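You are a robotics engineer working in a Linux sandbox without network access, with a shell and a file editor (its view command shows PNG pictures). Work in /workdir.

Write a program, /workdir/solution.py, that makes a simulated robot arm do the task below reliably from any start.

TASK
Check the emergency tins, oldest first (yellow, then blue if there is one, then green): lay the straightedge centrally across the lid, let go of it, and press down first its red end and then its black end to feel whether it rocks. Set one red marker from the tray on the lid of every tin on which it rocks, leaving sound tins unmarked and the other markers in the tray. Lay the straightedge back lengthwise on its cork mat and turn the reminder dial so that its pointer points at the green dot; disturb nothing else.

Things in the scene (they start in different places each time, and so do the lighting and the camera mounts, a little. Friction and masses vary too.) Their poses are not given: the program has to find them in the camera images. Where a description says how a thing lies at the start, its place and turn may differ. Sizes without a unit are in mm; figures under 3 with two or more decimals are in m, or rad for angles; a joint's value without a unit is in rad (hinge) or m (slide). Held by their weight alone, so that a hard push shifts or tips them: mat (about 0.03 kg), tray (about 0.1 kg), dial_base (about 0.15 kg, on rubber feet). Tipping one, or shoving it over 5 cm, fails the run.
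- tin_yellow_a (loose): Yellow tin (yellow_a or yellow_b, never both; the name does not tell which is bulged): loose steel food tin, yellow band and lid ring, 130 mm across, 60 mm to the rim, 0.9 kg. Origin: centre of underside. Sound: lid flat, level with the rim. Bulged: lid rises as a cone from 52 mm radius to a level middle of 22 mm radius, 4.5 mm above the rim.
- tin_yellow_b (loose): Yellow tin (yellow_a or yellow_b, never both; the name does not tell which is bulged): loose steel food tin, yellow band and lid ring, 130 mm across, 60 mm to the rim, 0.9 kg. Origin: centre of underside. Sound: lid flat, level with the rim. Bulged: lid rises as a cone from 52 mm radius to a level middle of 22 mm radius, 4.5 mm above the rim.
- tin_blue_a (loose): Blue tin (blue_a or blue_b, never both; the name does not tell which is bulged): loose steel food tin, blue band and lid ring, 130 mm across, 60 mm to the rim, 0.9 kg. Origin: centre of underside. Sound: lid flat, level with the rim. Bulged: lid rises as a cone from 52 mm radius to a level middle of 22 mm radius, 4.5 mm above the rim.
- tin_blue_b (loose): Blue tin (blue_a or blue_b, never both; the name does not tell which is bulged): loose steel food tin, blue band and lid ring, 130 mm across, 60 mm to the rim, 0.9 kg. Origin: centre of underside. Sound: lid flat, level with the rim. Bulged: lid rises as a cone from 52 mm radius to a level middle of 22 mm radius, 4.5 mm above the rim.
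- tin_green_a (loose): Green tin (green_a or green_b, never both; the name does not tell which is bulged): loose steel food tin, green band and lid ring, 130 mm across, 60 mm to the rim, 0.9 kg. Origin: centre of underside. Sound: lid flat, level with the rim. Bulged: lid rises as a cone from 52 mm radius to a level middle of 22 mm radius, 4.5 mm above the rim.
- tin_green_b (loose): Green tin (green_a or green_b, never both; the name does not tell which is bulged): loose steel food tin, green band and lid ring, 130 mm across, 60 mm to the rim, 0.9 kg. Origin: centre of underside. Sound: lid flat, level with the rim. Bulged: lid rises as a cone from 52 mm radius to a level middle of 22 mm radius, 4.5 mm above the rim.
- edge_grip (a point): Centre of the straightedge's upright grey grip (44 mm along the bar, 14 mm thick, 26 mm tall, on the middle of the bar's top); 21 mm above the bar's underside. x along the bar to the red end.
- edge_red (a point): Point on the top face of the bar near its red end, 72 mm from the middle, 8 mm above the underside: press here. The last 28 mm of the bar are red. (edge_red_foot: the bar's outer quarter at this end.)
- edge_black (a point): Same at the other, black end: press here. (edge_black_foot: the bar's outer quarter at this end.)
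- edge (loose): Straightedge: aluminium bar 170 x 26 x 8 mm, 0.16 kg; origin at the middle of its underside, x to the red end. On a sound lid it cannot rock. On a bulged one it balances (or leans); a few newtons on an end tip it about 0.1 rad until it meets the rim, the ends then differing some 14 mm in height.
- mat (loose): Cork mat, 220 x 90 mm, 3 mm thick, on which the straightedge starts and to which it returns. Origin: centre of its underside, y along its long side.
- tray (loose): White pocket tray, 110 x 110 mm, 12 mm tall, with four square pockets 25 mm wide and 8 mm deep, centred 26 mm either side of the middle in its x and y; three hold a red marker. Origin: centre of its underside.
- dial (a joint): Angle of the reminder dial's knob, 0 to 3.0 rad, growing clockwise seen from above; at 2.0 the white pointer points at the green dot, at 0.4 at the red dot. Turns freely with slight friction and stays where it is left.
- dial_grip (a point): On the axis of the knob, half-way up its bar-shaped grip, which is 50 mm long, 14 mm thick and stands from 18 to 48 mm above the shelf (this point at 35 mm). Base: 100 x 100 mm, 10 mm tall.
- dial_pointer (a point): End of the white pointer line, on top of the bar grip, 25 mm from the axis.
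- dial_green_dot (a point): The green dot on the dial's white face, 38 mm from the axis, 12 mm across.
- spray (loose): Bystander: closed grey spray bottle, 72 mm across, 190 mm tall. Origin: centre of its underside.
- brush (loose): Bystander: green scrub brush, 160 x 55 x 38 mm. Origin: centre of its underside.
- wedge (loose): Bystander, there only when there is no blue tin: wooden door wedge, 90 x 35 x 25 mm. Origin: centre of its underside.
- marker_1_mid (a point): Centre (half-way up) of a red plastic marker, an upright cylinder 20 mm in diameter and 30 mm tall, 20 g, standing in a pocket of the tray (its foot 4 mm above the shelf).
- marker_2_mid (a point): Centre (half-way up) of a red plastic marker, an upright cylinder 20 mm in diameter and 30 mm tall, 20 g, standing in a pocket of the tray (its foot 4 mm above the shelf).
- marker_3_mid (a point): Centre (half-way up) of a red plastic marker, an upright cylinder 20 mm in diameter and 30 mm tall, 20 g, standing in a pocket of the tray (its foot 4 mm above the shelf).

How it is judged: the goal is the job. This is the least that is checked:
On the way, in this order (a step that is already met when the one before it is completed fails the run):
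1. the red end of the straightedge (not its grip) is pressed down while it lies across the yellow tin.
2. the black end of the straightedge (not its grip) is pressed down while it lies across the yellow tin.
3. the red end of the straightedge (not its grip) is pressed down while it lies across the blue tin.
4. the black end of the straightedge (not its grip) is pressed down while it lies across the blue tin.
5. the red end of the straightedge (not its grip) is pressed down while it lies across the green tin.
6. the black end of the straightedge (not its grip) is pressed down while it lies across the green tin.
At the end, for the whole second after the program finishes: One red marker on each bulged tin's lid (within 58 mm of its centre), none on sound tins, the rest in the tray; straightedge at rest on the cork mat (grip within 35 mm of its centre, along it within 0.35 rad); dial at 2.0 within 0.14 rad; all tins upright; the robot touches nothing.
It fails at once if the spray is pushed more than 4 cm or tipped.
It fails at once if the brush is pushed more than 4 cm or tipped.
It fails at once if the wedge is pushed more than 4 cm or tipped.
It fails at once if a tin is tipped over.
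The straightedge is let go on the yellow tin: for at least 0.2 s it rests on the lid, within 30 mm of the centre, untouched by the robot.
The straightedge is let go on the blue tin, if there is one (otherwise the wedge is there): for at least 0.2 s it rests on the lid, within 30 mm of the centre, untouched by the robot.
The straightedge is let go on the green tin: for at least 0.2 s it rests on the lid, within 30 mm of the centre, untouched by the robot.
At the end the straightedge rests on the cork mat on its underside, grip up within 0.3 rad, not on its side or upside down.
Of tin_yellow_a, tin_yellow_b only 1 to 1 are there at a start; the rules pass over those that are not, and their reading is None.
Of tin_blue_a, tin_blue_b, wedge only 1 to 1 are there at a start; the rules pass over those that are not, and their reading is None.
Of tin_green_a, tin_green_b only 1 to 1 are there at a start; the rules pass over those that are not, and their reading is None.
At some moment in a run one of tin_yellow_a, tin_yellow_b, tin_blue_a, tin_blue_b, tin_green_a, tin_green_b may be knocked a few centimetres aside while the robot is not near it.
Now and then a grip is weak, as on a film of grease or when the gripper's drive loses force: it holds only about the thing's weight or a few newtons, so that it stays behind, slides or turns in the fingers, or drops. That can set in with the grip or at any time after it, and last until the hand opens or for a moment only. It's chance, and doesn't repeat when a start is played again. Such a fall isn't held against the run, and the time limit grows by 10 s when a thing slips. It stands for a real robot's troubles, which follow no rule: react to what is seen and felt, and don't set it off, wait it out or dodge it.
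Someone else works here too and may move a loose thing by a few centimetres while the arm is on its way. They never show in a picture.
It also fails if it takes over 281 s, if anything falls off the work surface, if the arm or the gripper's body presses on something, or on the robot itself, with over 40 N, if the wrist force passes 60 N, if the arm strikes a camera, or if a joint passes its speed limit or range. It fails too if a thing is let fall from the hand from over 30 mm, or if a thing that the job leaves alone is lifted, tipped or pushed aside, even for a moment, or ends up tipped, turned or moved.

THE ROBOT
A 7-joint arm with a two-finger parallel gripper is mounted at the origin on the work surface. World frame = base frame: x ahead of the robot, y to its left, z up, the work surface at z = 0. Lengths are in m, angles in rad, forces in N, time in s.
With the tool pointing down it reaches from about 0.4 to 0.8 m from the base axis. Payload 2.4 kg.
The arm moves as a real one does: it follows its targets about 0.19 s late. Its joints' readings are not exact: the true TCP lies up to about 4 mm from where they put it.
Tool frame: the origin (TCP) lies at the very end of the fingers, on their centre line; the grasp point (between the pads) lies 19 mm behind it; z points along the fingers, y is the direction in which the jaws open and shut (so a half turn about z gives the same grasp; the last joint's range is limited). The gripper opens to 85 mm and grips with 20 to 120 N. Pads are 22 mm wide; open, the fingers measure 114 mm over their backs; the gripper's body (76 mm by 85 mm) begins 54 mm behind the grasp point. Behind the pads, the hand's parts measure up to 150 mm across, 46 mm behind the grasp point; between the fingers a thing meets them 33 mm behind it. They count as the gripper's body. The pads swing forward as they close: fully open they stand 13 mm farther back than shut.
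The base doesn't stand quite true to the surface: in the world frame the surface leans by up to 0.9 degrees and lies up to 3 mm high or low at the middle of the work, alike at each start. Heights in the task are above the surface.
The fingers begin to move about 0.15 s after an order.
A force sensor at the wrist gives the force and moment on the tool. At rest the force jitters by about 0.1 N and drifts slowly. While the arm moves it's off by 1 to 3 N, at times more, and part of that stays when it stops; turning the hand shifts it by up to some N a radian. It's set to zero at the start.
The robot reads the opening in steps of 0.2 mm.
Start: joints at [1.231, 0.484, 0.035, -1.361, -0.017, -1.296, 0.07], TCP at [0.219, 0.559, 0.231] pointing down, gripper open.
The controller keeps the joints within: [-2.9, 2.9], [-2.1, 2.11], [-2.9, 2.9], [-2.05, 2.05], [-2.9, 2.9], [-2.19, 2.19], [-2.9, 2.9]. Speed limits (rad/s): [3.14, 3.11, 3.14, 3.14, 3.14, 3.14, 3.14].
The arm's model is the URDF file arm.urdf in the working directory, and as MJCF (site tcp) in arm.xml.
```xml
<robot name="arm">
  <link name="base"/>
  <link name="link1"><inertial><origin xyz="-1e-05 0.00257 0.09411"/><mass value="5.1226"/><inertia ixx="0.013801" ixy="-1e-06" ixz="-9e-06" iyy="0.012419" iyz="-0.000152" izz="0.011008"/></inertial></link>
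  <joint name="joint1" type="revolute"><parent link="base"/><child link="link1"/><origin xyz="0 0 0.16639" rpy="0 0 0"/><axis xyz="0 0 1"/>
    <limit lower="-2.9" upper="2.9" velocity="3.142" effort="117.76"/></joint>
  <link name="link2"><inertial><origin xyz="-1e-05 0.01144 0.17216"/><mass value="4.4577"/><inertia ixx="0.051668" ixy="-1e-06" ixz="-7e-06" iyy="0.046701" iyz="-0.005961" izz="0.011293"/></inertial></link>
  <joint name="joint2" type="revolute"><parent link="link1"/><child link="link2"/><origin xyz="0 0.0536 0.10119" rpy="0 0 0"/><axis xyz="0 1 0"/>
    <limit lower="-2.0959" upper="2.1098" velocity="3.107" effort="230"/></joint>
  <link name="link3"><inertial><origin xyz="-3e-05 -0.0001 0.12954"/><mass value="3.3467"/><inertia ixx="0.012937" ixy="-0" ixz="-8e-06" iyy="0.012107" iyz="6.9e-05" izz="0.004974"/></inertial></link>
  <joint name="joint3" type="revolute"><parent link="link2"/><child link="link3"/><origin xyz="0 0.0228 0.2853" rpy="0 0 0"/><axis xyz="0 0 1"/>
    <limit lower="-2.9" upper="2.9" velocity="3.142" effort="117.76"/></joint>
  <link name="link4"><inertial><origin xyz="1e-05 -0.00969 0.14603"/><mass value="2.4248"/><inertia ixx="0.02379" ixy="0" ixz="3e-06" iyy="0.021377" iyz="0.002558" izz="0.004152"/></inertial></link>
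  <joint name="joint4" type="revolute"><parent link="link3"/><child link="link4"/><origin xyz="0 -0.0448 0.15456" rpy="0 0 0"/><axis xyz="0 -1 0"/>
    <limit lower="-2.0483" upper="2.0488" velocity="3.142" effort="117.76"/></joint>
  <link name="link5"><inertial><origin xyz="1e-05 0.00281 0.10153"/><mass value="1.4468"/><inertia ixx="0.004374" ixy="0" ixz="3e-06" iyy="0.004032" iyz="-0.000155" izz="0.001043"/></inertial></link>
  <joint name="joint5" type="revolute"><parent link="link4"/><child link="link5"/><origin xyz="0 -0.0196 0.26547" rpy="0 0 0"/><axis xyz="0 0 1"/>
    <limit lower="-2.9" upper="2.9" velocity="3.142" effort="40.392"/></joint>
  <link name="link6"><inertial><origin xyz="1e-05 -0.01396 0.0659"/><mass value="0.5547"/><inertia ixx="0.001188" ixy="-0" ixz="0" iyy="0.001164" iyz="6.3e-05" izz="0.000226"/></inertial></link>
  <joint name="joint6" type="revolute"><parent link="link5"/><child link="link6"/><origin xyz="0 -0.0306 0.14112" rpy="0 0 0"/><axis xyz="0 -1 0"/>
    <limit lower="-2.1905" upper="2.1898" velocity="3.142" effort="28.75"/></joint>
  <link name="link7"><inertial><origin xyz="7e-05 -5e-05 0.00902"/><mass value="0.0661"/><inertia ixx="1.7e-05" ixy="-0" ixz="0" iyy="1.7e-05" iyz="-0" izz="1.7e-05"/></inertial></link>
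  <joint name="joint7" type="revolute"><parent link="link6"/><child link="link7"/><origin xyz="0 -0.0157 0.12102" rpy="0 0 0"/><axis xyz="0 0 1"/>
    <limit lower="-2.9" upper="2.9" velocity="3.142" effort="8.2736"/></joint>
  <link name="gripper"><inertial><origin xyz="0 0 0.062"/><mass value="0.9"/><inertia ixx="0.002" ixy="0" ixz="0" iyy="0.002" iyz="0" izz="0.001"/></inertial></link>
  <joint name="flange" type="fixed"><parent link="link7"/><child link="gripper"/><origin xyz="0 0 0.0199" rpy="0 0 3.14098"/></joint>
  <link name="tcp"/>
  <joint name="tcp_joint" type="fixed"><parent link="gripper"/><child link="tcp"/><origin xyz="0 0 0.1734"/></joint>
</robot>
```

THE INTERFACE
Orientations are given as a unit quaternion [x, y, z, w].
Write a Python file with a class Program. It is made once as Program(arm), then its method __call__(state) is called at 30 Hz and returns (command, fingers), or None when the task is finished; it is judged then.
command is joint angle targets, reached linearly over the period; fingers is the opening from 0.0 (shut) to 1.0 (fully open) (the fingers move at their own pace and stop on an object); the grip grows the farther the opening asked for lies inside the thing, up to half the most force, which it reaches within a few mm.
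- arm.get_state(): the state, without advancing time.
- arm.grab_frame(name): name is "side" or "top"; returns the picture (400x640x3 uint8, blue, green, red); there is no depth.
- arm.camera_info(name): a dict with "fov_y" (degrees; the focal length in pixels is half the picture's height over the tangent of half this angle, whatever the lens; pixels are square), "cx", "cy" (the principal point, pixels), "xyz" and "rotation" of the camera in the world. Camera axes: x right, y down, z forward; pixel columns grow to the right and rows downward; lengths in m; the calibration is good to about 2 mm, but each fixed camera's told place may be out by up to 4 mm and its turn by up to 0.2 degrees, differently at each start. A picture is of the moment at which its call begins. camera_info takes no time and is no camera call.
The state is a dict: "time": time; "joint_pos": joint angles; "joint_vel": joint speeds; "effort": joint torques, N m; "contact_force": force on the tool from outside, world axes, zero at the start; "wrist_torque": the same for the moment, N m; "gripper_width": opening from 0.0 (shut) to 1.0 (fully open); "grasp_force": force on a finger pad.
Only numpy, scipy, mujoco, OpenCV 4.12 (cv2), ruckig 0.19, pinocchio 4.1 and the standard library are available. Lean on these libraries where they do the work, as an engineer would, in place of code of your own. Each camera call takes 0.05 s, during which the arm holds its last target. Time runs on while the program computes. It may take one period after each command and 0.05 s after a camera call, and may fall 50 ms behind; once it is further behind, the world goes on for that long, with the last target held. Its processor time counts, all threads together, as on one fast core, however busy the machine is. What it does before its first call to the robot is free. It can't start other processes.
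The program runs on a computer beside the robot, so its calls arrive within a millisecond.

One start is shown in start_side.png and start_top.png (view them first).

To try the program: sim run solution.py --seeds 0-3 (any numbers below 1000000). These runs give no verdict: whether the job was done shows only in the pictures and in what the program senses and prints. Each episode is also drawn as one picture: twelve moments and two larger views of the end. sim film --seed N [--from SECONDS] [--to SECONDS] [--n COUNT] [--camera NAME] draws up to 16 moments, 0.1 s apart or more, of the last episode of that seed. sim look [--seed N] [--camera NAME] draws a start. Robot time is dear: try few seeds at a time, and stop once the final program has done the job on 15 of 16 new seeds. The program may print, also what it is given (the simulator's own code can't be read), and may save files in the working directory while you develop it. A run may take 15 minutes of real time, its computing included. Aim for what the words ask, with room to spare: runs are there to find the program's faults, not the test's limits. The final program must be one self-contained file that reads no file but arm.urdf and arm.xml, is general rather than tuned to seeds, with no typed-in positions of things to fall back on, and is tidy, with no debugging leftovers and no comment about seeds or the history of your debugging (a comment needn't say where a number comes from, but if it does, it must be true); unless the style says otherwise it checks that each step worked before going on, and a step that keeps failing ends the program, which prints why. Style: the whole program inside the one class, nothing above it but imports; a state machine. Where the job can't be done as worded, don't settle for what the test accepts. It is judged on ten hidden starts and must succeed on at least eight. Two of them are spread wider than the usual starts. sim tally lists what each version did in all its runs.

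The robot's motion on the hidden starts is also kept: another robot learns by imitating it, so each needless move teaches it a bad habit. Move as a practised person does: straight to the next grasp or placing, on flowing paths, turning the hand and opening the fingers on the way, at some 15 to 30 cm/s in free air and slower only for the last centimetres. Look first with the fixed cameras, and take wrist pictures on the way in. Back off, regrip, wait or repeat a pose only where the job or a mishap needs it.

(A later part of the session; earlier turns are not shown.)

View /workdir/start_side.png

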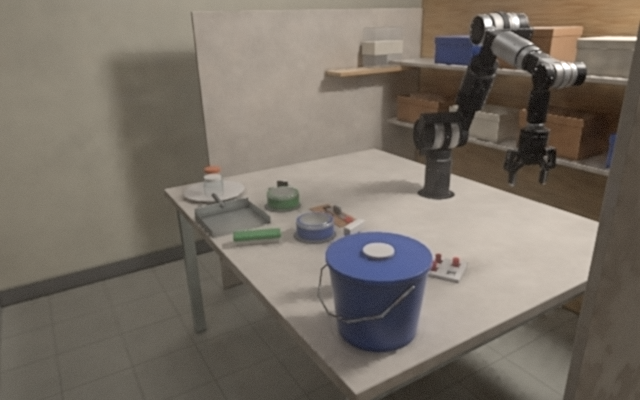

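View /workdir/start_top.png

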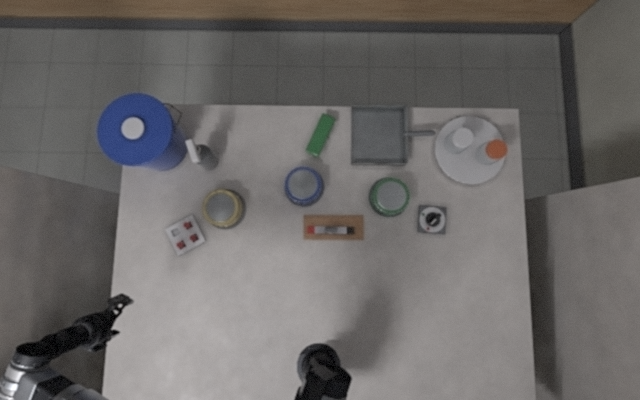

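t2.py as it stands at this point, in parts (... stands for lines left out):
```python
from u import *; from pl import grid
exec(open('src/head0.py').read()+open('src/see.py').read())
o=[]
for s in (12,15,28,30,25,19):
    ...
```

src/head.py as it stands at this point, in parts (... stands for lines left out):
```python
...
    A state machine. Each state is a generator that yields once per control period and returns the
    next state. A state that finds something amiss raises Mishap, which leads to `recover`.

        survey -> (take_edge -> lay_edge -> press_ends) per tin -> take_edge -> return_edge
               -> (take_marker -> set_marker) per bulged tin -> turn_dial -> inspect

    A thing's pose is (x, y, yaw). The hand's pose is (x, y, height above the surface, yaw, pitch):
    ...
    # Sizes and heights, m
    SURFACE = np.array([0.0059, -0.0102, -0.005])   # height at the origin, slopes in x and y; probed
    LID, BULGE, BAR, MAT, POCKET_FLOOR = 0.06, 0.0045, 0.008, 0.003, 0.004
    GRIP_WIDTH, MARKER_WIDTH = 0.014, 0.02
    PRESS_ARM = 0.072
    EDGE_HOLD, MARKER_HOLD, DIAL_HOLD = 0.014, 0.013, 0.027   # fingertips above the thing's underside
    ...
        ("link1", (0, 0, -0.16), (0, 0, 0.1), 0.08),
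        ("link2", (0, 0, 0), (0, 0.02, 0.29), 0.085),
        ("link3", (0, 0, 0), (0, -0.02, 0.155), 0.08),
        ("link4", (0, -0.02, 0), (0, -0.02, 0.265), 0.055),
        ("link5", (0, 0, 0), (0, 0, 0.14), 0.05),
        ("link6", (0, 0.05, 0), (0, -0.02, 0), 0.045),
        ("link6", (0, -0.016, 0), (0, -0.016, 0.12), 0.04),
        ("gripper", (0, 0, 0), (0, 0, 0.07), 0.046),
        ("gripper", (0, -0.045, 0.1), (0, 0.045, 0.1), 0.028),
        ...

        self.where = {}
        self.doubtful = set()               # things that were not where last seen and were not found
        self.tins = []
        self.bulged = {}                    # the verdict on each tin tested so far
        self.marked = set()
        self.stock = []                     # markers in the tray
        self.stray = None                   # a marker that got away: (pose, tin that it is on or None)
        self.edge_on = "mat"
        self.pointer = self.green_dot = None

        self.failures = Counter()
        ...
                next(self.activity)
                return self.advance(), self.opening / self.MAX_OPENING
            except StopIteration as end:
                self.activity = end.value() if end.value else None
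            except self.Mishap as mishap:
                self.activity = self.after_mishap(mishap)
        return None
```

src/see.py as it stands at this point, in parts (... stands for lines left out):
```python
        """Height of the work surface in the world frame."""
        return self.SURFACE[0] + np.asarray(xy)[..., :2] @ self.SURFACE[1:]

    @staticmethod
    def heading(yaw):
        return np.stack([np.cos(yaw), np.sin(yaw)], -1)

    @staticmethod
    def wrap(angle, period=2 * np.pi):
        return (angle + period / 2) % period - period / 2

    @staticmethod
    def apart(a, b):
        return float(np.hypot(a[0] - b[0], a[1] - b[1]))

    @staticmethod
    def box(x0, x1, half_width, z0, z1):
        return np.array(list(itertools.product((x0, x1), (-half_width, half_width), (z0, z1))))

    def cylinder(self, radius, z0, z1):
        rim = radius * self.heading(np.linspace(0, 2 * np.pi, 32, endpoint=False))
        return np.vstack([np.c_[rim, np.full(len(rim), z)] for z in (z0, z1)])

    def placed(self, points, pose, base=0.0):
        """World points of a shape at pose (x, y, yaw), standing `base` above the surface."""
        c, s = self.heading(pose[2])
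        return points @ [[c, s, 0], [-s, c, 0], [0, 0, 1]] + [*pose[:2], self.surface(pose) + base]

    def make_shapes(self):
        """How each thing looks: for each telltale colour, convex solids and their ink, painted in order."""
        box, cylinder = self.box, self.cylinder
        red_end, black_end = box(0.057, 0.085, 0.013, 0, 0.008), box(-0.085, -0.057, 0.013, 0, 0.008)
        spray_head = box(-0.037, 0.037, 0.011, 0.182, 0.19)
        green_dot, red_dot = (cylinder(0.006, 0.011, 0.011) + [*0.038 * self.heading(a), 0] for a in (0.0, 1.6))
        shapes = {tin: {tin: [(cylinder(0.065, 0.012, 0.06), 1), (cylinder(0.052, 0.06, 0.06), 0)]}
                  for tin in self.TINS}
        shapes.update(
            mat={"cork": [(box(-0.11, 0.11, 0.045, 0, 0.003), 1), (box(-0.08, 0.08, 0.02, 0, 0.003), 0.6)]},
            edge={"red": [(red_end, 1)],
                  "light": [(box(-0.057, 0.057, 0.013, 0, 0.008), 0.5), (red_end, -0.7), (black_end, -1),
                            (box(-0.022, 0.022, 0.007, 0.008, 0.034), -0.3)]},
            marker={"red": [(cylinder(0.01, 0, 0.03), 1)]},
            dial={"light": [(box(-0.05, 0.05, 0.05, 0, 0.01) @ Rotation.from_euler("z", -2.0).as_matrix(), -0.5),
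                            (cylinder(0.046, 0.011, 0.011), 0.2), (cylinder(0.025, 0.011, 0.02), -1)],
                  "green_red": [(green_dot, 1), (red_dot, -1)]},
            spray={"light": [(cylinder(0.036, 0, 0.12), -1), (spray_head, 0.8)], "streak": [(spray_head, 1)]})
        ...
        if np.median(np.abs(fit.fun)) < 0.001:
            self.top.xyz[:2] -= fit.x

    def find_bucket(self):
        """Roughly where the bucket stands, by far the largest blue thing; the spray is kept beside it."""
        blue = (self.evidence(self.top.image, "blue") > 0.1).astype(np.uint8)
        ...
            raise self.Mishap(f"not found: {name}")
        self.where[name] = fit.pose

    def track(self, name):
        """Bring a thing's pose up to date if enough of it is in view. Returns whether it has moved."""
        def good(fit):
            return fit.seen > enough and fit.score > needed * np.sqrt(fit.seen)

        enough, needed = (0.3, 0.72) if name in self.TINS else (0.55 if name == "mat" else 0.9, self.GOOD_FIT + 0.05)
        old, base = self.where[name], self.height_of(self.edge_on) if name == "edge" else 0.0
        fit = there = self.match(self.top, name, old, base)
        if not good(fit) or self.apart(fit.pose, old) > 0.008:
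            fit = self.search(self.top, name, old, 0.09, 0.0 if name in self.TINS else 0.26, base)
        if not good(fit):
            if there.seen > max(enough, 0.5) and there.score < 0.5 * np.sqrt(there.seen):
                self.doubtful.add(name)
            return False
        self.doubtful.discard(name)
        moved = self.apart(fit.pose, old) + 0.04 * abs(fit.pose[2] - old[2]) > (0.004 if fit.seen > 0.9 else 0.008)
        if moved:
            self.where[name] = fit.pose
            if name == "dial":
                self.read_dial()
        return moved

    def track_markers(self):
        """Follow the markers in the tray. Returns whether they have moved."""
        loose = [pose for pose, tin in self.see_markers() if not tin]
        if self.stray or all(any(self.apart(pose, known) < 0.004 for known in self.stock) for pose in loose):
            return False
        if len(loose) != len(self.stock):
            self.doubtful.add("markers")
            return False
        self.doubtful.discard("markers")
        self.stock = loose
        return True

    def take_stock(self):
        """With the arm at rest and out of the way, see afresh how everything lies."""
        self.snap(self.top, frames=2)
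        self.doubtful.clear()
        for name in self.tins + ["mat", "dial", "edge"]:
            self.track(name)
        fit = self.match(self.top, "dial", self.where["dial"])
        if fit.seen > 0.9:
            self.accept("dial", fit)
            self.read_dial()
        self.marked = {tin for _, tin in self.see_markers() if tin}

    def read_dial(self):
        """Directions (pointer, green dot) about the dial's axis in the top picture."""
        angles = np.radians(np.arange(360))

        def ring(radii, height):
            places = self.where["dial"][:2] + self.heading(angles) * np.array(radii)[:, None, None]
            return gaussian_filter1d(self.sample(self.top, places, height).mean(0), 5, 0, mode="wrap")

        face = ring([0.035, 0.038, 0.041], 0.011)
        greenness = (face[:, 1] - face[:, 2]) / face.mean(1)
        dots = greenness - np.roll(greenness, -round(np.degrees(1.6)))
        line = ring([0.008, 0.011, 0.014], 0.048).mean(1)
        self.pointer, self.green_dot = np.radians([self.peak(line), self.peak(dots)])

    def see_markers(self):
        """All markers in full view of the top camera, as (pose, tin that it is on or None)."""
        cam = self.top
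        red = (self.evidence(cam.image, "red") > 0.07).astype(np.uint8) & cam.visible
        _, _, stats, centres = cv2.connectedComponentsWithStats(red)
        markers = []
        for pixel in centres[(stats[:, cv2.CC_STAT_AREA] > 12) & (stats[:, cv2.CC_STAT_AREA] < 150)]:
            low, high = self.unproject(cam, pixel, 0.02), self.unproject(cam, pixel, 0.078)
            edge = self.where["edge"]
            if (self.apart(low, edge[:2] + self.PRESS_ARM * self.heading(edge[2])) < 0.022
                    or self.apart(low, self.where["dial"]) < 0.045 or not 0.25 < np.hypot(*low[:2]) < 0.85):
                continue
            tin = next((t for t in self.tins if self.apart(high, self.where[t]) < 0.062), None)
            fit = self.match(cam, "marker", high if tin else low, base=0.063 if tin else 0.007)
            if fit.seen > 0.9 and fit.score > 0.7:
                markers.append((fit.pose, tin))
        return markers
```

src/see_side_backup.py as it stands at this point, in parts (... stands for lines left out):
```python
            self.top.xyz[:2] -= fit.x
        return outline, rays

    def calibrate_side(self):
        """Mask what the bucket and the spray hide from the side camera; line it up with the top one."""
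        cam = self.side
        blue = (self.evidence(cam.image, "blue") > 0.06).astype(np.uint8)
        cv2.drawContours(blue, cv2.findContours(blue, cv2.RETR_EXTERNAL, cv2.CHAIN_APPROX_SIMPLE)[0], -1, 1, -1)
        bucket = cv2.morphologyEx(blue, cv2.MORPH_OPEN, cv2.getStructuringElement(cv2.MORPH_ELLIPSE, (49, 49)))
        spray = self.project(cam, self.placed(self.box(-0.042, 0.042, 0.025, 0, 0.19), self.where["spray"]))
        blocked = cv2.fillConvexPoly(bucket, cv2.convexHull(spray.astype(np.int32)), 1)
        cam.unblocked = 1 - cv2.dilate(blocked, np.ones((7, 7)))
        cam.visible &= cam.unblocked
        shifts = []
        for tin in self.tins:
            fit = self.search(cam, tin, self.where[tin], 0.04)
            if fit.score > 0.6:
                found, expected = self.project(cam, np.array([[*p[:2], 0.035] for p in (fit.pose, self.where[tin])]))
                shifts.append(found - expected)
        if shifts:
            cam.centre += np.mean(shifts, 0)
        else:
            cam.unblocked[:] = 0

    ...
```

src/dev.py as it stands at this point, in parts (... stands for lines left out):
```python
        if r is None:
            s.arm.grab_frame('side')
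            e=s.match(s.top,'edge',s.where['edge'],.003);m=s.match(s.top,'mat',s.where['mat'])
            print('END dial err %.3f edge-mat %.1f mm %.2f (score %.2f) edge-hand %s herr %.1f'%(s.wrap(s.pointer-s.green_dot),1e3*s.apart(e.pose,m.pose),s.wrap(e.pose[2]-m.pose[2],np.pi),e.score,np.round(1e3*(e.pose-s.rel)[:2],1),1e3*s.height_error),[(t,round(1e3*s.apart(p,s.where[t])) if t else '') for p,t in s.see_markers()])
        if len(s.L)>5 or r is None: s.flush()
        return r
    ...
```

```bash
cd /workdir; python - <<'E'
from ed import *
H,S,P='src/head.py','src/states.py','src/see.py'
rep(H,'''        ("link6", (0, 0.05, 0), (0, -0.02, 0), 0.045),
        ("link6", (0, -0.016, 0), (0, -0.016, 0.12), 0.04),''','''        ("link6", (0, 0.062, 0), (0, 0, 0), 0.045),
        ("link6", (0, -0.012, 0), (0, -0.016, 0.12), 0.034),''')
rep(H,'''        ("link4", (0, -0.02, 0), (0, -0.02, 0.265), 0.055),
        ("link5", (0, 0, 0), (0, 0, 0.14), 0.05),''','''        ("link4", (0, -0.015, 0), (0, -0.02, 0.265), 0.05),
        ("link5", (0, 0, 0), (0, 0, 0.14), 0.046),''')
rep(H,'''        self.stray = None                   # a marker that got away: (pose, tin that it is on or None)
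        self.edge_on = "mat"
''','''        self.strays = []                    # markers that got away
        self.marker_hold = self.MARKER_HOLD
        self.edge_on = "mat"                # or a tin, "table" or "hand"
        self.edge_lie = self.lie(self.MAT)
        self.red_side = 0.0                 # the held straightedge's yaw less the hand's
        self.side_sees = set()              # the tins that the side camera makes out
''')
rep(H,'GRIP_WIDTH, MARKER_WIDTH = 0.014, 0.02','GRIP_WIDTH, EDGE_HEIGHT, MARKER_WIDTH = 0.014, 0.034, 0.02')
# ---- seeing
rep(P,'''        red_end, black_end = box(0.057, 0.085, 0.013, 0, 0.008), box(-0.085, -0.057, 0.013, 0, 0.008)
''','')
rep(P,'''            edge={"red": [(red_end, 1)],
                  "light": [(box(-0.057, 0.057, 0.013, 0, 0.008), 0.5), (red_end, -0.7), (black_end, -1),
                            (box(-0.022, 0.022, 0.007, 0.008, 0.034), -0.3)]},
''','''            edge=self.edge_shape(self.lie(0)),
''')
rep(P,'''0.03), 1)]},
''','''0.03), 1)]},
            fallen_marker={"red": [(cylinder(0.01, -0.015, 0.015)[:, ::-1] + [0, 0, 0.01], 1)]},
''')
rep(P,'''    def make_shapes''','''    @staticmethod
    def lie(base, pitch=0.0, side=0):
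        """How the straightedge lies: the height of its middle, the dip of its red end, and 0 if it is
        upright, else 1 or -1 for having fallen over to its right or its left."""
        return SimpleNamespace(base=base, pitch=pitch, side=side)

    def edge_shape(self, lie):
        def solid(*sizes):
            points = self.box(*sizes)
            if lie.side:
                points = Rotation.from_euler("x", 1.8 * lie.side).apply(points) + [0, 0.016 * lie.side, 0.0145]
            return Rotation.from_euler("y", lie.pitch).apply(points)

        red_end, black_end = solid(0.057, 0.085, 0.013, 0, 0.008), solid(-0.085, -0.057, 0.013, 0, 0.008)
        bar, grip = solid(-0.057, 0.057, 0.013, 0, 0.008), solid(-0.022, 0.022, 0.007, 0.008, 0.034)
        return {"red": [(red_end, 1)], "light": [(bar, 0.4), (red_end, -0.7), (black_end, -1), (grip, -0.4)]}

    def lay_of(self, pose, side):
        """How the straightedge must lie at a pose: as low as the things under it allow."""
        pitches, along = np.meshgrid(np.linspace(-1.1, 1.1, 45), np.linspace(-0.085, 0.085, 69), indexing="ij")
        xy = pose[:2] + (along * np.cos(pitches))[..., None] * self.heading(pose[2])
        props = [(self.where[tin], 0.065, self.height_of(tin)) for tin in self.tins]
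        props += [(self.where["dial"], 0.02, 0.048), (self.where["dial"], 0.055, 0.01)]
        props += [(marker, 0.016, 0.034) for marker in self.stock]
        ground = np.max([top * (np.linalg.norm(xy - at[:2], axis=2) < radius) for at, radius, top in props], 0)
        bases = (ground + along * np.sin(pitches)).max(1)
        return self.lie(bases.min(), pitches[bases.argmin(), 0], side)

    def make_shapes''')
setdef(P,'track','''
    def track(self, name):
        """Bring a thing's pose up to date if enough of it is in view. Returns whether it has moved."""
        def good(fit):
            return fit.seen > enough and fit.score > needed * np.sqrt(fit.seen)

        enough, needed = (0.3, 0.72) if name in self.TINS else (0.55 if name == "mat" else 0.9, 0.67)
        old, base = self.where[name], self.edge_lie.base if name == "edge" else 0.0
        fit = there = self.match(self.top, name, old, base)
        if not good(fit) or self.apart(fit.pose, old) > 0.008:
            fit = self.search(self.top, name, old, 0.11, 0.0 if name in self.TINS else 0.5, base)
        if not good(fit):
            if there.seen > enough and there.score < 0.45 * np.sqrt(there.seen):
                self.doubtful.add(name)
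            return False
        self.doubtful.discard(name)
        self.last_seen[name] = self.state["time"]
        moved = self.apart(fit.pose, old) + 0.04 * abs(fit.pose[2] - old[2]) > (0.004 if fit.seen > 0.9 else 0.008)
        if moved:
            self.where[name] = fit.pose
            if name == "dial":
                self.read_dial()
        return moved

    def moved_in_side_view(self, tin):
        there = self.match(self.side, tin, self.where[tin])
        best = self.search(self.side, tin, self.where[tin], 0.1)
        elsewhere = self.apart(best.pose, self.where[tin]) > 0.03 and best.score > max(0.55, there.score + 0.12)
        return elsewhere or (there.seen > 0.7 and there.score < 0.2)
''')
rep(H,'        self.tins = []\n','        self.last_seen = Counter()\n        self.tins = []\n')
rep(P,'''    def find_bucket''','''    def calibrate_side(self):
        """Mask what the bucket and the spray hide from the side camera, and line it up with the top one."""
        cam = self.side
        blue = (self.evidence(cam.image, "blue") > 0.06).astype(np.uint8)
        cv2.drawContours(blue, cv2.findContours(blue, cv2.RETR_EXTERNAL, cv2.CHAIN_APPROX_SIMPLE)[0], -1, 1, -1)
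        bucket = cv2.morphologyEx(blue, cv2.MORPH_OPEN, cv2.getStructuringElement(cv2.MORPH_ELLIPSE, (49, 49)))
        spray = self.project(cam, self.placed(self.box(-0.042, 0.042, 0.025, 0, 0.19), self.where["spray"]))
        blocked = cv2.fillConvexPoly(bucket, cv2.convexHull(spray.astype(np.int32)), 1)
        cam.unblocked = 1 - cv2.dilate(blocked, np.ones((7, 7)))
        cam.visible &= cam.unblocked
        fits = {tin: self.search(cam, tin, self.where[tin], 0.03) for tin in self.tins}
        clearest = max(fits, key=lambda tin: fits[tin].score)
        if fits[clearest].score > self.GOOD_FIT:
            found, expected = (self.project(cam, np.r_[pose[:2], self.LID / 2])
                               for pose in (fits[clearest].pose, self.where[clearest]))
            cam.centre += found - expected
            self.side_sees = {tin for tin in fits if fits[tin].score > 0.5 and not self.moved_in_side_view(tin)}

    def find_bucket''')
setdef(P,'track_markers','''
    def in_stock(self, pose):
        return any(self.apart(pose, known) < 0.004 for known in self.stock)

    def in_view(self, pose, height):
        """Whether the top camera has a clear sight of a marker-sized place."""
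        col, row = self.project(self.top, np.r_[pose[:2], height]).astype(int)
        return self.top.visible[row - 8:row + 9, col - 8:col + 9].all()

    def track_markers(self):
        """Follow the markers in the tray. Returns whether they have moved."""
        loose = [marker.pose for marker in self.see_markers() if not marker.tin]
        if self.strays or all(self.in_stock(pose) for pose in loose):
            return False
        if len(loose) != len(self.stock) or cdist(np.array(loose)[:, :2], np.array(self.stock)[:, :2]).min(1).max() > 0.09:
            self.doubtful.add("markers")
            return False
        self.doubtful.discard("markers")
        self.stock = loose
        return True
''')
setdef(P,'take_stock','''
    def take_stock(self):
        """With the arm at rest and out of the way, see afresh how everything lies."""
        self.snap(self.top, frames=2)
        self.doubtful.clear()
        for name in self.tins + ["mat", "dial"]:
            self.track(name)
        fit = self.match(self.top, "dial", self.where["dial"])
        if fit.seen > 0.9 and fit.score > 0.7:
            self.where["dial"] = fit.pose
            self.read_dial()
        if self.edge_on != "hand":
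            self.locate_edge()
        self.count_markers()

    def locate_edge(self):
        """Find the straightedge, which may have fallen: onto the table or a lid, aslant, or on its side."""
        def settle(pose, lie):
            for _ in range(3):
                pixel = self.project(self.top, np.r_[pose[:2], lie.base])
                lie = self.lay_of(pose, lie.side)
                self.shapes["edge"] = self.edge_shape(lie)
                fit = self.match(self.top, "edge", self.unproject(self.top, pixel, lie.base) + [0, 0, pose[2]], lie.base)
                pose = fit.pose
            return fit, lie

        found = []
        for base, pitch in ((0, 0), (self.LID, 0), (0.04, 0.45), (0.04, -0.45), (0.06, 0.75), (0.06, -0.75)):
            self.shapes["edge"] = self.edge_shape(self.lie(base, pitch))
            rough = self.search(self.top, "edge", self.where["edge"], 0.17, np.pi, base, tries=2)
            found += [settle(rough.pose - [*(0.011 * side * self.heading(rough.pose[2] + np.pi / 2)), 0],
                             self.lie(base, pitch, side)) for side in (0, 1, -1)]
        fit, lie = max(found, key=lambda pair: pair[0].score)
        self.shapes["edge"] = self.edge_shape(lie)
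        self.accept("edge", fit)
        self.edge_lie = lie
        self.edge_on = "table"
        if not lie.side and abs(lie.pitch) < 0.12:
            mat = self.where["mat"]
            if self.apart(fit.pose, mat) < 0.025 and abs(self.wrap(fit.pose[2] - mat[2], np.pi)) < 0.22:
                self.edge_on, lie.base = "mat", self.MAT
            self.edge_on = next((t for t in self.tins if self.apart(fit.pose, self.where[t]) < 0.012), self.edge_on)

    def count_markers(self):
        """Sort the markers into those on bulged tins, those in the tray and strays."""
        seen = self.see_markers()
        marked = {tin for tin in self.marked if not self.in_view(self.where[tin], self.LID)}
        stock = [pose for pose in self.stock if not self.in_view(pose, 0.02)
                 and all(self.apart(pose, marker.pose) > 0.01 for marker in seen)]
        strays = []
        for marker in seen:
            if self.bulged.get(marker.tin) and self.apart(marker.pose, self.where[marker.tin]) < 0.048:
                marked.add(marker.tin)
            else:
                strays.append(marker)
        strays.sort(key=lambda marker: min((self.apart(marker.pose, pose) for pose in self.stock), default=0))
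        while strays and len(stock) < len(self.stock):
            stock.append(strays.pop(0).pose)
        count = len(marked) + len(stock) + len(strays) + (self.held_width == self.MARKER_WIDTH)
        if count != 3:
            raise self.Mishap(f"{count} markers are accounted for instead of 3")
        self.marked, self.stock, self.strays = marked, stock, strays
        for marker in strays:
            base = self.height_of(marker.tin)
            upright = self.match(self.top, "marker", marker.pose, base)
            fallen = max((self.match(self.top, "fallen_marker", marker.pose + [0, 0, yaw], base)
                          for yaw in np.arange(0, np.pi, 0.35)), key=lambda fit: fit.score)
            marker.fallen = fallen.score > upright.score
            marker.pose = fallen.pose if marker.fallen else upright.pose
''')
setdef(P,'see_markers','''
    def see_markers(self):
        """The markers in full view of the top camera, each with its pose and the tin that it is on, if any."""
        cam = self.top
        red = (self.evidence(cam.image, "red") > 0.07).astype(np.uint8) & cam.visible
        if self.edge_on != "hand":
            red_end = self.placed(self.shapes["edge"]["red"][0][0], self.where["edge"], self.edge_lie.base)
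            cv2.circle(red, self.project(cam, red_end.mean(0)).round().astype(int).tolist(), 8, 0, -1)
        _, _, stats, centres = cv2.connectedComponentsWithStats(red)
        markers = []
        for pixel in centres[(stats[:, cv2.CC_STAT_AREA] > 16) & (stats[:, cv2.CC_STAT_AREA] < 150)]:
            low, high = self.unproject(cam, pixel, 0.02), self.unproject(cam, pixel, self.LID + 0.018)
            if self.apart(low, self.where["dial"]) < 0.045 or not 0.25 < np.hypot(*low[:2]) < 0.85:
                continue
            tin = next((t for t in self.tins if self.apart(high, self.where[t]) < 0.058), None)
            fit = self.match(cam, "marker", high if tin else low, self.LID + 0.003 if tin else 0.007)
            if fit.seen > 0.9 and fit.score > self.GOOD_FIT:
                markers.append(SimpleNamespace(pose=fit.pose, tin=tin, fallen=False))
        return markers
''')
# ---- states
rep(S,'''        if self.next_tin() or self.edge_on != "mat":
            return self.take_edge
''','''        if self.edge_lie.side and self.has_room_to_roll():
            return self.right_edge
        if self.edge_on == self.next_tin():
            return self.press_ends
        if self.next_tin() or self.edge_on != "mat":
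            return self.take_edge
''')
rep(S,'[pose for pose, _ in self.see_markers()]','[marker.pose for marker in self.see_markers()]')
rep(S,'''instead of 3")
''','''instead of 3")
        self.snap(self.side)
        self.calibrate_side()
''')
setdef(S,'take_edge','''
    def take_edge(self):
        """Grip the straightedge at its middle, however it lies."""
        lie = self.edge_lie
        width, hold = (self.EDGE_HEIGHT, self.LOW_HOLD) if lie.side else (self.GRIP_WIDTH, self.EDGE_HOLD)
        fallen = self.edge_on == "table"

        def aim():
            edge = self.where["edge"]
            return [*(edge[:2] + hold * np.sin(lie.pitch) * self.heading(edge[2])), self.nearest_yaw(edge, edge[2])]

        over_it = self.apart(self.goal, self.where["edge"]) < self.PRESS_ARM + 0.01
        self.red_side = self.where["edge"][2] - aim()[2]
        yield from self.travel(aim, None if over_it or fallen else "edge", width + 0.024,
                               lie.pitch * np.cos(self.red_side))
        yield from self.lower(lie.base + hold * np.cos(lie.pitch), wary=fallen)
        yield from self.grip(width)
        self.edge_on = "hand"
        if abs(lie.pitch) > 0.01:
            yield from self.move(height=self.CRUISE, pitch=0.0, overlap=0.3)
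        return self.carrying_job()

    def right_edge(self):
        """Roll the straightedge from its side onto its underside, with a finger on each side of its grip."""
        edge = self.where["edge"]
        across = edge[2] + self.edge_lie.side * np.pi / 2
        start, end = (edge[:2] + offset * self.heading(across) for offset in (-0.016, 0.026))
        yield from self.travel(lambda: [*start, self.nearest_yaw(start, across)], opening=0.064)
        yield from self.lower(0.014, wary=True)
        yield from self.move(end, speed=self.NEAR_SPEED)
        raise self.Mishap("the straightedge had to be rolled upright")
''')
rep(H,"    CRUISE =","    LOW_HOLD = 0.004                                          # the same for a thing that has fallen over\n    CRUISE =")
rep(S,'''    def survey(''','''    def carrying_job(self):
        """The state that puts down what the hand holds."""
        if self.edge_on != "hand":
            return self.set_marker
        return self.lay_edge if self.next_tin() and not self.edge_lie.side else self.return_edge

    def survey(''')
rep(S,'''        yield from self.release_edge(tin)
''','''        yield from self.release_edge(tin)
        if self.tcp[2] > self.LID + self.BULGE + self.EDGE_HOLD + 0.008:
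            raise self.Mishap("the straightedge had shifted in the fingers")
''')
rep(S,'''        yield from self.set_down(self.MAT + self.EDGE_HOLD, self.MAT + self.EDGE_HOLD)
        yield from self.release_edge("mat")
        return self.next_job() or self.inspect''','''        on_its_side = self.edge_lie.side
        height = self.MAT + (self.LOW_HOLD if on_its_side else self.EDGE_HOLD)
        yield from self.set_down(height, height)
        yield from self.release_edge("mat")
        return self.recover if on_its_side else self.next_job() or self.inspect''')
setdef(S,'take_marker','''
    def take_marker(self):
        """Grip a marker that got away, or else the one in the tray that is easiest to reach."""
        start = self.goal.copy()
        stray = self.strays[0] if self.strays else None

        def aim():
            markers = [stray.pose] if stray else sorted(self.stock, key=lambda marker: self.apart(marker, start))
            if stray and stray.fallen:
                return [*stray.pose[:2], self.nearest_yaw(stray.pose, stray.pose[2])]
            options = [(*marker[:2], start[3] + turn) for marker in markers for turn in self.TURNS]
            return self.roomiest(options, start[3], (self.HAND, self.spray_discs(), 0.03),
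                                 (self.FINGERS, self.tin_discs(stray and stray.tin), 0.015),
                                 (self.FINGERTIPS, [(*marker[:2], 0.01) for marker in self.stock], 0.014))

        self.marker_hold = self.LOW_HOLD if stray and stray.fallen else self.MARKER_HOLD
        base = self.height_of(stray.tin) if stray else self.POCKET_FLOOR
        yield from self.travel(aim, None if stray else "markers", self.MARKER_WIDTH + 0.02)
        yield from self.lower(base + self.marker_hold, wary=bool(stray))
        yield from self.grip(self.MARKER_WIDTH)
        self.stock = [marker for marker in self.stock if self.apart(marker, self.goal) > 0.01]
        self.strays = self.strays[1:]
        return self.set_marker
''')
s=open(S).read().replace('np.linspace(-1.6, 1.6, 33)','self.TURNS').replace('self.height_of(tin) + self.MARKER_HOLD','self.height_of(tin) + self.marker_hold');open(S,'w').write(s)
rep(H,"    SHOULDER,","    TURNS = np.linspace(-1.6, 1.6, 33)\n    SHOULDER,")
setdef(S,'inspect','''
    def inspect(self):
        """Withdraw, and see whether everything is as it should be."""
        yield from self.step_aside(self.where["dial"], 0.065)
        self.take_stock()
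        if self.next_job():
            return self.retry("inspect", "the job is not yet done", self.next_job())
        if self.strays:
            print("Giving up: a spare marker has been knocked out of the tray.")
        else:
            print(f"Done. Marked: {', '.join(sorted(self.marked)) or 'none'}.")
        return None
''')
setdef(S,'recover','''
    def recover(self):
        """Get out of the camera's way, see how things lie now, and take up the job from there."""
        yield from self.step_aside(self.tcp.copy(), 0.12)
        self.take_stock()
        return self.carrying_job() if self.held_width else self.next_job() or self.inspect
''')
setdef(S,'after_mishap','''
    def retry(self, step, reason, then):
        """Count a failure. Returns the state `then`, or None if this step keeps failing."""
        attempt = (step, len(self.bulged), len(self.marked))
        self.failures[attempt] += 1
        if self.failures[attempt] >= self.MAX_TRIES:
            print(f"Giving up: {step} failed {self.MAX_TRIES} times, lastly because {reason}.")
            return None
        print(f"{self.state['time']:.1f} s, {step}: {reason}.")
        return then
''')
rep(H,'''                self.activity = end.value() if end.value else None
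            except self.Mishap as mishap:
                self.activity = self.after_mishap(mishap)
''','''                following = end.value
            except self.Mishap as mishap:
                step = self.activity.__name__
                following = self.retry(step, mishap, self.survey if step == "survey" else self.recover)
            self.activity = following and following()
''')
rep(S,'''        self.edge_on = support
''','''        self.edge_on, self.edge_lie = support, self.lie(self.height_of(support))
        self.shapes["edge"] = self.edge_shape(self.edge_lie)
''')
rep(S,'''np.mean(gives) > 0.75
''','''np.mean(gives) > 0.75
        self.edge_lie = self.lie(self.height_of(tin))
''')
setdef(S,'lower','''
    def lower(self, height, wary=False):
        """Bring the open fingers down round a thing, slowly for the last centimetres. When wary, as with
        a fallen thing, go slowly all the way and settle for the height at which the fingertips touch."""
        if wary:
            yield from self.move(height=height, speed=0.035, until_touch=True)
        else:
            yield from self.move(height=min(height + 0.028, self.goal[2]), overlap=0.24)
            yield from self.move(height=height, speed=self.NEAR_SPEED)
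''')
setdef(S,'set_down','''
    def set_down(self, support, highest, lowest):
        """Lower the held thing until it is felt to rest; the fingertips should then be between these heights."""
        yield from self.move(height=min(highest + 0.028, self.goal[2]), overlap=0.24)
        yield from self.move(height=highest + 0.005, speed=self.NEAR_SPEED, overlap=0.12, until_touch=True)
        if not self.strokes:
            return
        yield from self.confirm(support)
        _, stopped = yield from self.feel_down(lowest - 0.008)
        # A weak grip slides down the thing instead of stopping; the thing rests if its support is there.
        if not stopped and self.last_seen[support] < self.state["time"] - 5:
            raise self.Mishap("nothing was felt below the hand")

    def confirm(self, support):
        """A last look, from above or else from the side, that what is to bear the thing is still there."""
        moved = yield from self.glance(support)
        if support in self.side_sees and self.last_seen[support] < self.state["time"] - 0.3:
            self.snap(self.side)
            if self.moved_in_side_view(support):
                self.side_sees.discard(support)
                self.doubtful.add(support)
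        if support in self.doubtful or (moved and self.apart(self.where[support], self.goal) > 0.015):
            self.brake()
            raise self.Mishap(f"moved at the last moment: {support}")
''')
rep(S,'self.set_down(self.LID +','self.set_down(tin, self.LID +')
rep(S,'self.set_down(height, height)\n        yield from self.release_edge','self.set_down("mat", height, height)\n        yield from self.release_edge')
rep(S,'self.set_down(height, height)','self.set_down(tin, height, height)')
setdef(S,'feel_down','''
    def feel_down(self, floor):
        """Creep down to a firm stop, but no lower than `floor`, and stay pressed on it.
        Returns rows of (height, force) from the way down, and whether there was a stop."""
        trace = []
        self.add_stroke(np.r_[self.goal[:2], floor, self.goal[3:]], self.TOUCH_SPEED)
        while self.push() < 3.5 and self.tcp[2] > floor + 0.001:
            trace.append([self.tcp[2], *self.forces[-1]])
            self.check_hold()
            yield
        self.halt(sink=0.0003)
        return np.reshape(trace, (-1, 4)), self.push() >= 3.5
''')
rep(S,'trace = yield from self.feel_down(top - 0.009)','trace, stopped = yield from self.feel_down(top - 0.009)')
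rep(S,'if abs(self.tcp[2] - top) > 0.007 or','if not stopped or abs(self.tcp[2] - top) > 0.007 or')
rep(S,'''            yield from self.move(height=self.CRUISE, overlap=0.4)
            yield from self.move(xy=edge[:2] + self.PRESS_ARM * outward, overlap=0.4)
''','''            yield from self.travel(lambda: [*spot, self.nearest_yaw(spot, edge[2])], opening=0.0)
''')
rep(S,'np.r_[edge[:2] + self.PRESS_ARM * outward, top','np.r_[spot, top')
rep(S,'        top = self.LID + self.BAR\n','        spot, top = edge[:2] + self.PRESS_ARM * outward, self.LID + self.BAR\n')
setdef(S,'check_hold','''
    def brake(self):
        """Come smoothly to rest in free air."""
        for stroke in self.strokes:
            wish = ruckig.InputParameter(1)
            wish.control_interface = ruckig.ControlInterface.Velocity
            wish.current_position, wish.current_velocity, wish.current_acceleration = stroke.profile.at_time(stroke.time)
            wish.max_acceleration, wish.max_jerk = [2 * self.ACCELERATION], [4 * self.JERK]
            ruckig.Ruckig(1).calculate(wish, stroke.profile)
            stroke.time, stroke.short = 0.0, stroke.profile.at_time(stroke.profile.duration)[0][0] - stroke.short
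            self.goal -= stroke.direction * stroke.short
            stroke.short = stroke.profile.at_time(stroke.profile.duration)[0][0]

    def check_hold(self):
        if self.held_width and self.width() < self.held_width - 0.006:
            self.held_width = None
            if self.edge_on == "hand":
                self.edge_on, self.where["edge"] = "table", np.r_[self.tcp[:2], self.pose[3] + self.red_side]
            self.brake()
            raise self.Mishap("the thing slipped out of the fingers")
''')
rep(S,'''            stroke.time, stroke.short = 0.0, stroke.profile.at_time(stroke.profile.duration)[0][0] - stroke.short
            self.goal -= stroke.direction * stroke.short
            stroke.short = stroke.profile.at_time(stroke.profile.duration)[0][0]
''','''            stroke.time = 0.0
        self.goal = self.pose + self.way_left()
''')
rep(S,'self.goal - sum(s.direction * s.profile.at_time(s.time)[0][0] for s in self.strokes)','self.goal - self.way_left()')
rep(S,'''    def time_left''','''    def way_left(self):
        return sum(s.direction * (s.profile.at_time(s.profile.duration)[0][0] - s.profile.at_time(s.time)[0][0])
                   for s in self.strokes)

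    def time_left''')
rep(S,'wish.current_position, wish.target_position = [length], [0.0]','wish.current_position, wish.target_position = [0.0], [length]')
setdef(S,'travel','''
    def travel(self, aim, watch=None, opening=None, pitch=0.0):
        """Rise and cross to above aim() = (x, y, yaw), following the watched thing if it is moved."""
        target = aim()
        height = self.cruise_height(target)
        if self.goal[2] < height:
            yield from self.move(height=height, overlap=0.3 if self.marked else 0.42)
        if opening is not None:
            self.opening = opening
        via = self.detour(self.goal, target)
        if via is not None:
            yield from self.move(via, height, (self.goal[3] + target[2]) / 2, overlap=0.5)
        self.add_stroke(np.array([*target[:2], height, target[2], pitch]), self.SPEED)
        while self.time_left() > 0.56:
            until = max(0.56, self.time_left() - self.LOOK_EVERY)
            while self.time_left() > until:
                yield from self.guarded_tick()
            if (yield from self.glance(watch)):
                target = aim()
                self.add_stroke(np.array([*target[:2], height, target[2], pitch]), 0.6 * self.SPEED)
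        while self.time_left() > 0.42:
            yield from self.guarded_tick()
        if watch in self.doubtful:
            raise self.Mishap(f"lost sight of: {watch}")
''')
rep(S,'{*self.tins, watch} - {"markers"}','{*self.tins, watch} - {"markers", None}')
setdef(S,'step_aside','''
    def step_aside(self, place, radius):
        """Rise and move the least that shows the top camera this place and, if it can, the other things."""
        rim = self.heading(np.arange(8) * np.pi / 4)
        areas = [(place, radius)] * 5 + [(self.where[name], 0.05) for name in self.tins + ["mat", "dial"]]
        areas += [(marker, 0.03) for marker in self.stock]
        points = np.vstack([middle[:2] + size * np.vstack([rim, rim / 2]) for middle, size in areas])
        cols, rows = self.project(self.top, np.c_[points, np.full(len(points), self.LID / 2)]).astype(int).T
        height, best = self.CRUISE + 0.04, (np.inf, self.goal[:2])
        for distance, direction in itertools.product((0.06, 0.12, 0.18, 0.25, 0.33, 0.42), rim):
            xy = self.goal[:2] + distance * direction
            if (0.4 < np.hypot(*xy) < 0.74 and self.apart(xy, self.where["spray"]) > 0.16
                    and self.detour(self.goal, xy) is None and self.twist(xy, self.goal[3]) < self.MAX_TWIST):
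                mask = self.sight_mask(self.top, self.solve(np.r_[xy, height, self.goal[3], 0], rounds=4))
                best = min(best, (distance + 0.02 * np.sum(mask[rows, cols] == 0), xy), key=lambda pair: pair[0])
        yield from self.move(height=height, overlap=0.4)
        yield from self.move(best[1], pitch=0.0)
        yield from self.pause(0.2)
''')
D='src/dev.py'
rep(D,"[(t,round(1e3*s.apart(p,s.where[t])) if t else '') for p,t in s.see_markers()]","[(m.tin,round(1e3*s.apart(m.pose,s.where[m.tin]))) if m.tin else '-' for m in s.see_markers()]")
open(D,'a').write('''    def locate_edge(s):
        super().locate_edge();print('  edge',s.edge_on,np.round(s.where['edge'],3),s.edge_lie)
    def count_markers(s):
        super().count_markers()
        if s.strays: print('  strays',s.strays)
''')
E
cat > src/drop.py <<'E'
_Q=Program
class Program(_Q):
    n=0;t0=None;prev=None
    def hook(s):
        name=s.activity.__name__
        if MODE=='marker' and name=='take_edge' and not s.bulged:
            s.bulged={t:True for t in s.tins}; s.brake(); s.activity=s.take_marker()
        if name!=s.prev:
            s.prev=name
            if name in('lay_edge','return_edge','set_marker'):
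                s.n+=1; s.t0=s.state['time']+np.random.default_rng().uniform(.6,1.6) if s.n%2==1 and s.n<7 and not s.edge_lie.side else None
    def press_ends(s):
        yield
        s.bulged[s.next_tin()]=False; return s.take_edge
    def __call__(s,st):
        r=super().__call__(st)
        if r and s.t0 and s.held_width and s.t0<st['time']<s.t0+.3: r=(r[0],(s.held_width+.0003)/.085)
        return r
E
cat >> build.sh <<'E'
(cat dev.py; echo "MODE='edge'"; cat src/drop.py) > drop_e.py; (cat dev.py; echo "MODE='marker'"; cat src/drop.py) > drop_m.py
E
sh build.sh; sh go.sh drop_e.py 4-5;  sh go.sh drop_m.py 6-7
```

```text
seed 4: stopped at 8.33 s: the program stopped with an error, or used up its computing time (8.33 s, 0.37 s of it while the program computed)
  : {'wrist_N': 15.38, 'joint_speed': 0.27}
    Traceback (most recent call last):
      File "/workdir/drop_e.py", line 1169, in __call__
        r=super().__call__(st)
      File "/workdir/drop_e.py", line 1131, in __call__
        t=_tm.process_time();s.hook();r=super().__call__(st)
                                        ~~~~~~~~~~~~~~~~^^^^
      File "/workdir/drop_e.py", line 124, in __call__
        next(self.activity)
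        ~~~~^^^^^^^^^^^^^^^
      File "/workdir/drop_e.py", line 344, in recover
        return self.carrying_job() if self.held_width else self.next_job() or self.inspect
                                                           ~~~~~~~~~~~~~^^
      File "/workdir/drop_e.py", line 154, in next_job
        if self.edge_lie.side and self.has_room_to_roll():
                                  ^^^^^^^^^^^^^^^^^^^^^
    AttributeError: 'Program' object has no attribute 'has_room_to_roll'
    6.3 s, lay_edge: the thing slipped out of the fingers.
      edge table [ 0.552 -0.118 -5.262] namespace(base=np.float64(0.0), pitch=np.float64(0.0), side=1)
seed 5: ran (36.16 s, 5.66 s of it while the program computed)
  : {'wrist_N': 14.59, 'joint_speed': 0.27}
    6.3 s, lay_edge: the thing slipped out of the fingers.
      edge table [ 0.55   0.039 -3.561] namespace(base=np.float64(0.033100559096235285), pitch=np.float64(0.3999999999999999), side=0)
    14.6 s, take_edge: the fingers closed to 6 mm, not 14 mm.
      edge table [ 0.55   0.038 -3.55 ] namespace(base=np.float64(0.033100559096235285), pitch=np.float64(0.3999999999999999), side=0)
    21.2 s, take_edge: the fingers closed to 6 mm, not 14 mm.
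      edge table [ 0.55   0.039 -3.548] namespace(base=np.float64(0.033100559096235285), pitch=np.float64(0.3999999999999999), side=0)
    28.0 s, take_edge: the fingers closed to 6 mm, not 14 mm.
      edge table [ 0.55   0.039 -3.544] namespace(base=np.float64(0.033100559096235285), pitch=np.float64(0.3999999999999999), side=0)
    Giving up: take_edge failed 4 times, lastly because the fingers closed to 6 mm, not 14 mm.
    END dial err 1.376 edge-mat 46.3 mm 1.27 (score 0.64) edge-hand [552.9  40.9] herr 0.0 ['-', '-', '-']
seed 4 drawn, picture: /workdir/pics/film_42_4.png
seed 5 drawn, picture: /workdir/pics/film_42_5.png
2 run
seed 6: ran (24.93 s, 3.38 s of it while the program computed)
  : {'wrist_N': 39.61, 'joint_speed': 0.54}; upsets: ['tin_yellow_a knocked at 20.4 s']
    7.7 s, set_marker: the thing slipped out of the fingers.
      edge mat [ 0.51  -0.033 -1.587] namespace(base=0.003, pitch=np.float64(0.0), side=0)
      strays [namespace(pose=array([ 0.38962317, -0.36392831,  3.        ]), tin=None, fallen=np.True_)]
    15.9 s, take_marker: the fingers closed to 16 mm, not 20 mm.
      edge mat [ 0.51  -0.033 -1.589] namespace(base=0.003, pitch=np.float64(0.0), side=0)
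      strays [namespace(pose=array([ 0.38866636, -0.36180232,  3.        ]), tin=None, fallen=np.True_)]
    23.5 s, take_marker: the fingers closed to 16 mm, not 20 mm.
    23.6 s, recover: the hand met something.
    23.6 s, recover: the hand met something.
    23.6 s, recover: the hand met something.
    Giving up: recover failed 4 times, lastly because the hand met something.
    END dial err 1.516 edge-mat 4.8 mm -0.18 (score 0.78) edge-hand [509.6 -33. ] herr 0.0 ['-', '-', '-']
seed 7: ran (53.87 s, 6.33 s of it while the program computed)
  : {'wrist_N': 16.68, 'joint_speed': 0.54}; upsets: ['tin_blue_a knocked at 31.2 s']
    7.5 s, set_marker: the thing slipped out of the fingers.
      edge mat [ 0.492  0.122 -4.53 ] namespace(base=0.003, pitch=np.float64(0.0), side=0)
      strays [namespace(pose=array([ 0.49818226, -0.30461946,  0.2       ]), tin=None, fallen=np.True_)]
    23.2 s, set_marker: the thing slipped out of the fingers.
      edge mat [ 0.491  0.122 -4.53 ] namespace(base=0.003, pitch=np.float64(0.0), side=0)
      strays [namespace(pose=array([ 0.54298591, -0.48492718,  0.        ]), tin=None, fallen=np.False_)]
    31.1 s, take_marker: the fingers closed to 27 mm, not 20 mm.
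      33.0 moved blue [-0.06  -0.031  0.   ]
      edge mat [ 0.491  0.122 -4.53 ] namespace(base=0.003, pitch=np.float64(0.0), side=0)
      strays [namespace(pose=array([ 0.54043691, -0.4818167 ,  0.        ]), tin=None, fallen=np.False_)]
    38.2 s, take_marker: the fingers closed to 27 mm, not 20 mm.
      edge mat [ 0.491  0.122 -4.53 ] namespace(base=0.003, pitch=np.float64(0.0), side=0)
      strays [namespace(pose=array([ 0.53941647, -0.4785134 ,  0.        ]), tin=None, fallen=np.False_)]
    45.3 s, take_marker: the fingers closed to 27 mm, not 20 mm.
      edge mat [ 0.492  0.122 -4.529] namespace(base=0.003, pitch=np.float64(0.0), side=0)
      strays [namespace(pose=array([ 0.53859626, -0.47555075,  0.        ]), tin=None, fallen=np.False_)]
    Giving up: take_marker failed 4 times, lastly because the fingers closed to 27 mm, not 20 mm.
    END dial err 1.673 edge-mat 5.8 mm 0.01 (score 0.81) edge-hand [491.3 121.3] herr 0.0 ['-', '-', ('blue', 19)]
seed 6 drawn, picture: /workdir/pics/film_44_6.png
seed 7 drawn, picture: /workdir/pics/film_44_7.png
2 run
```

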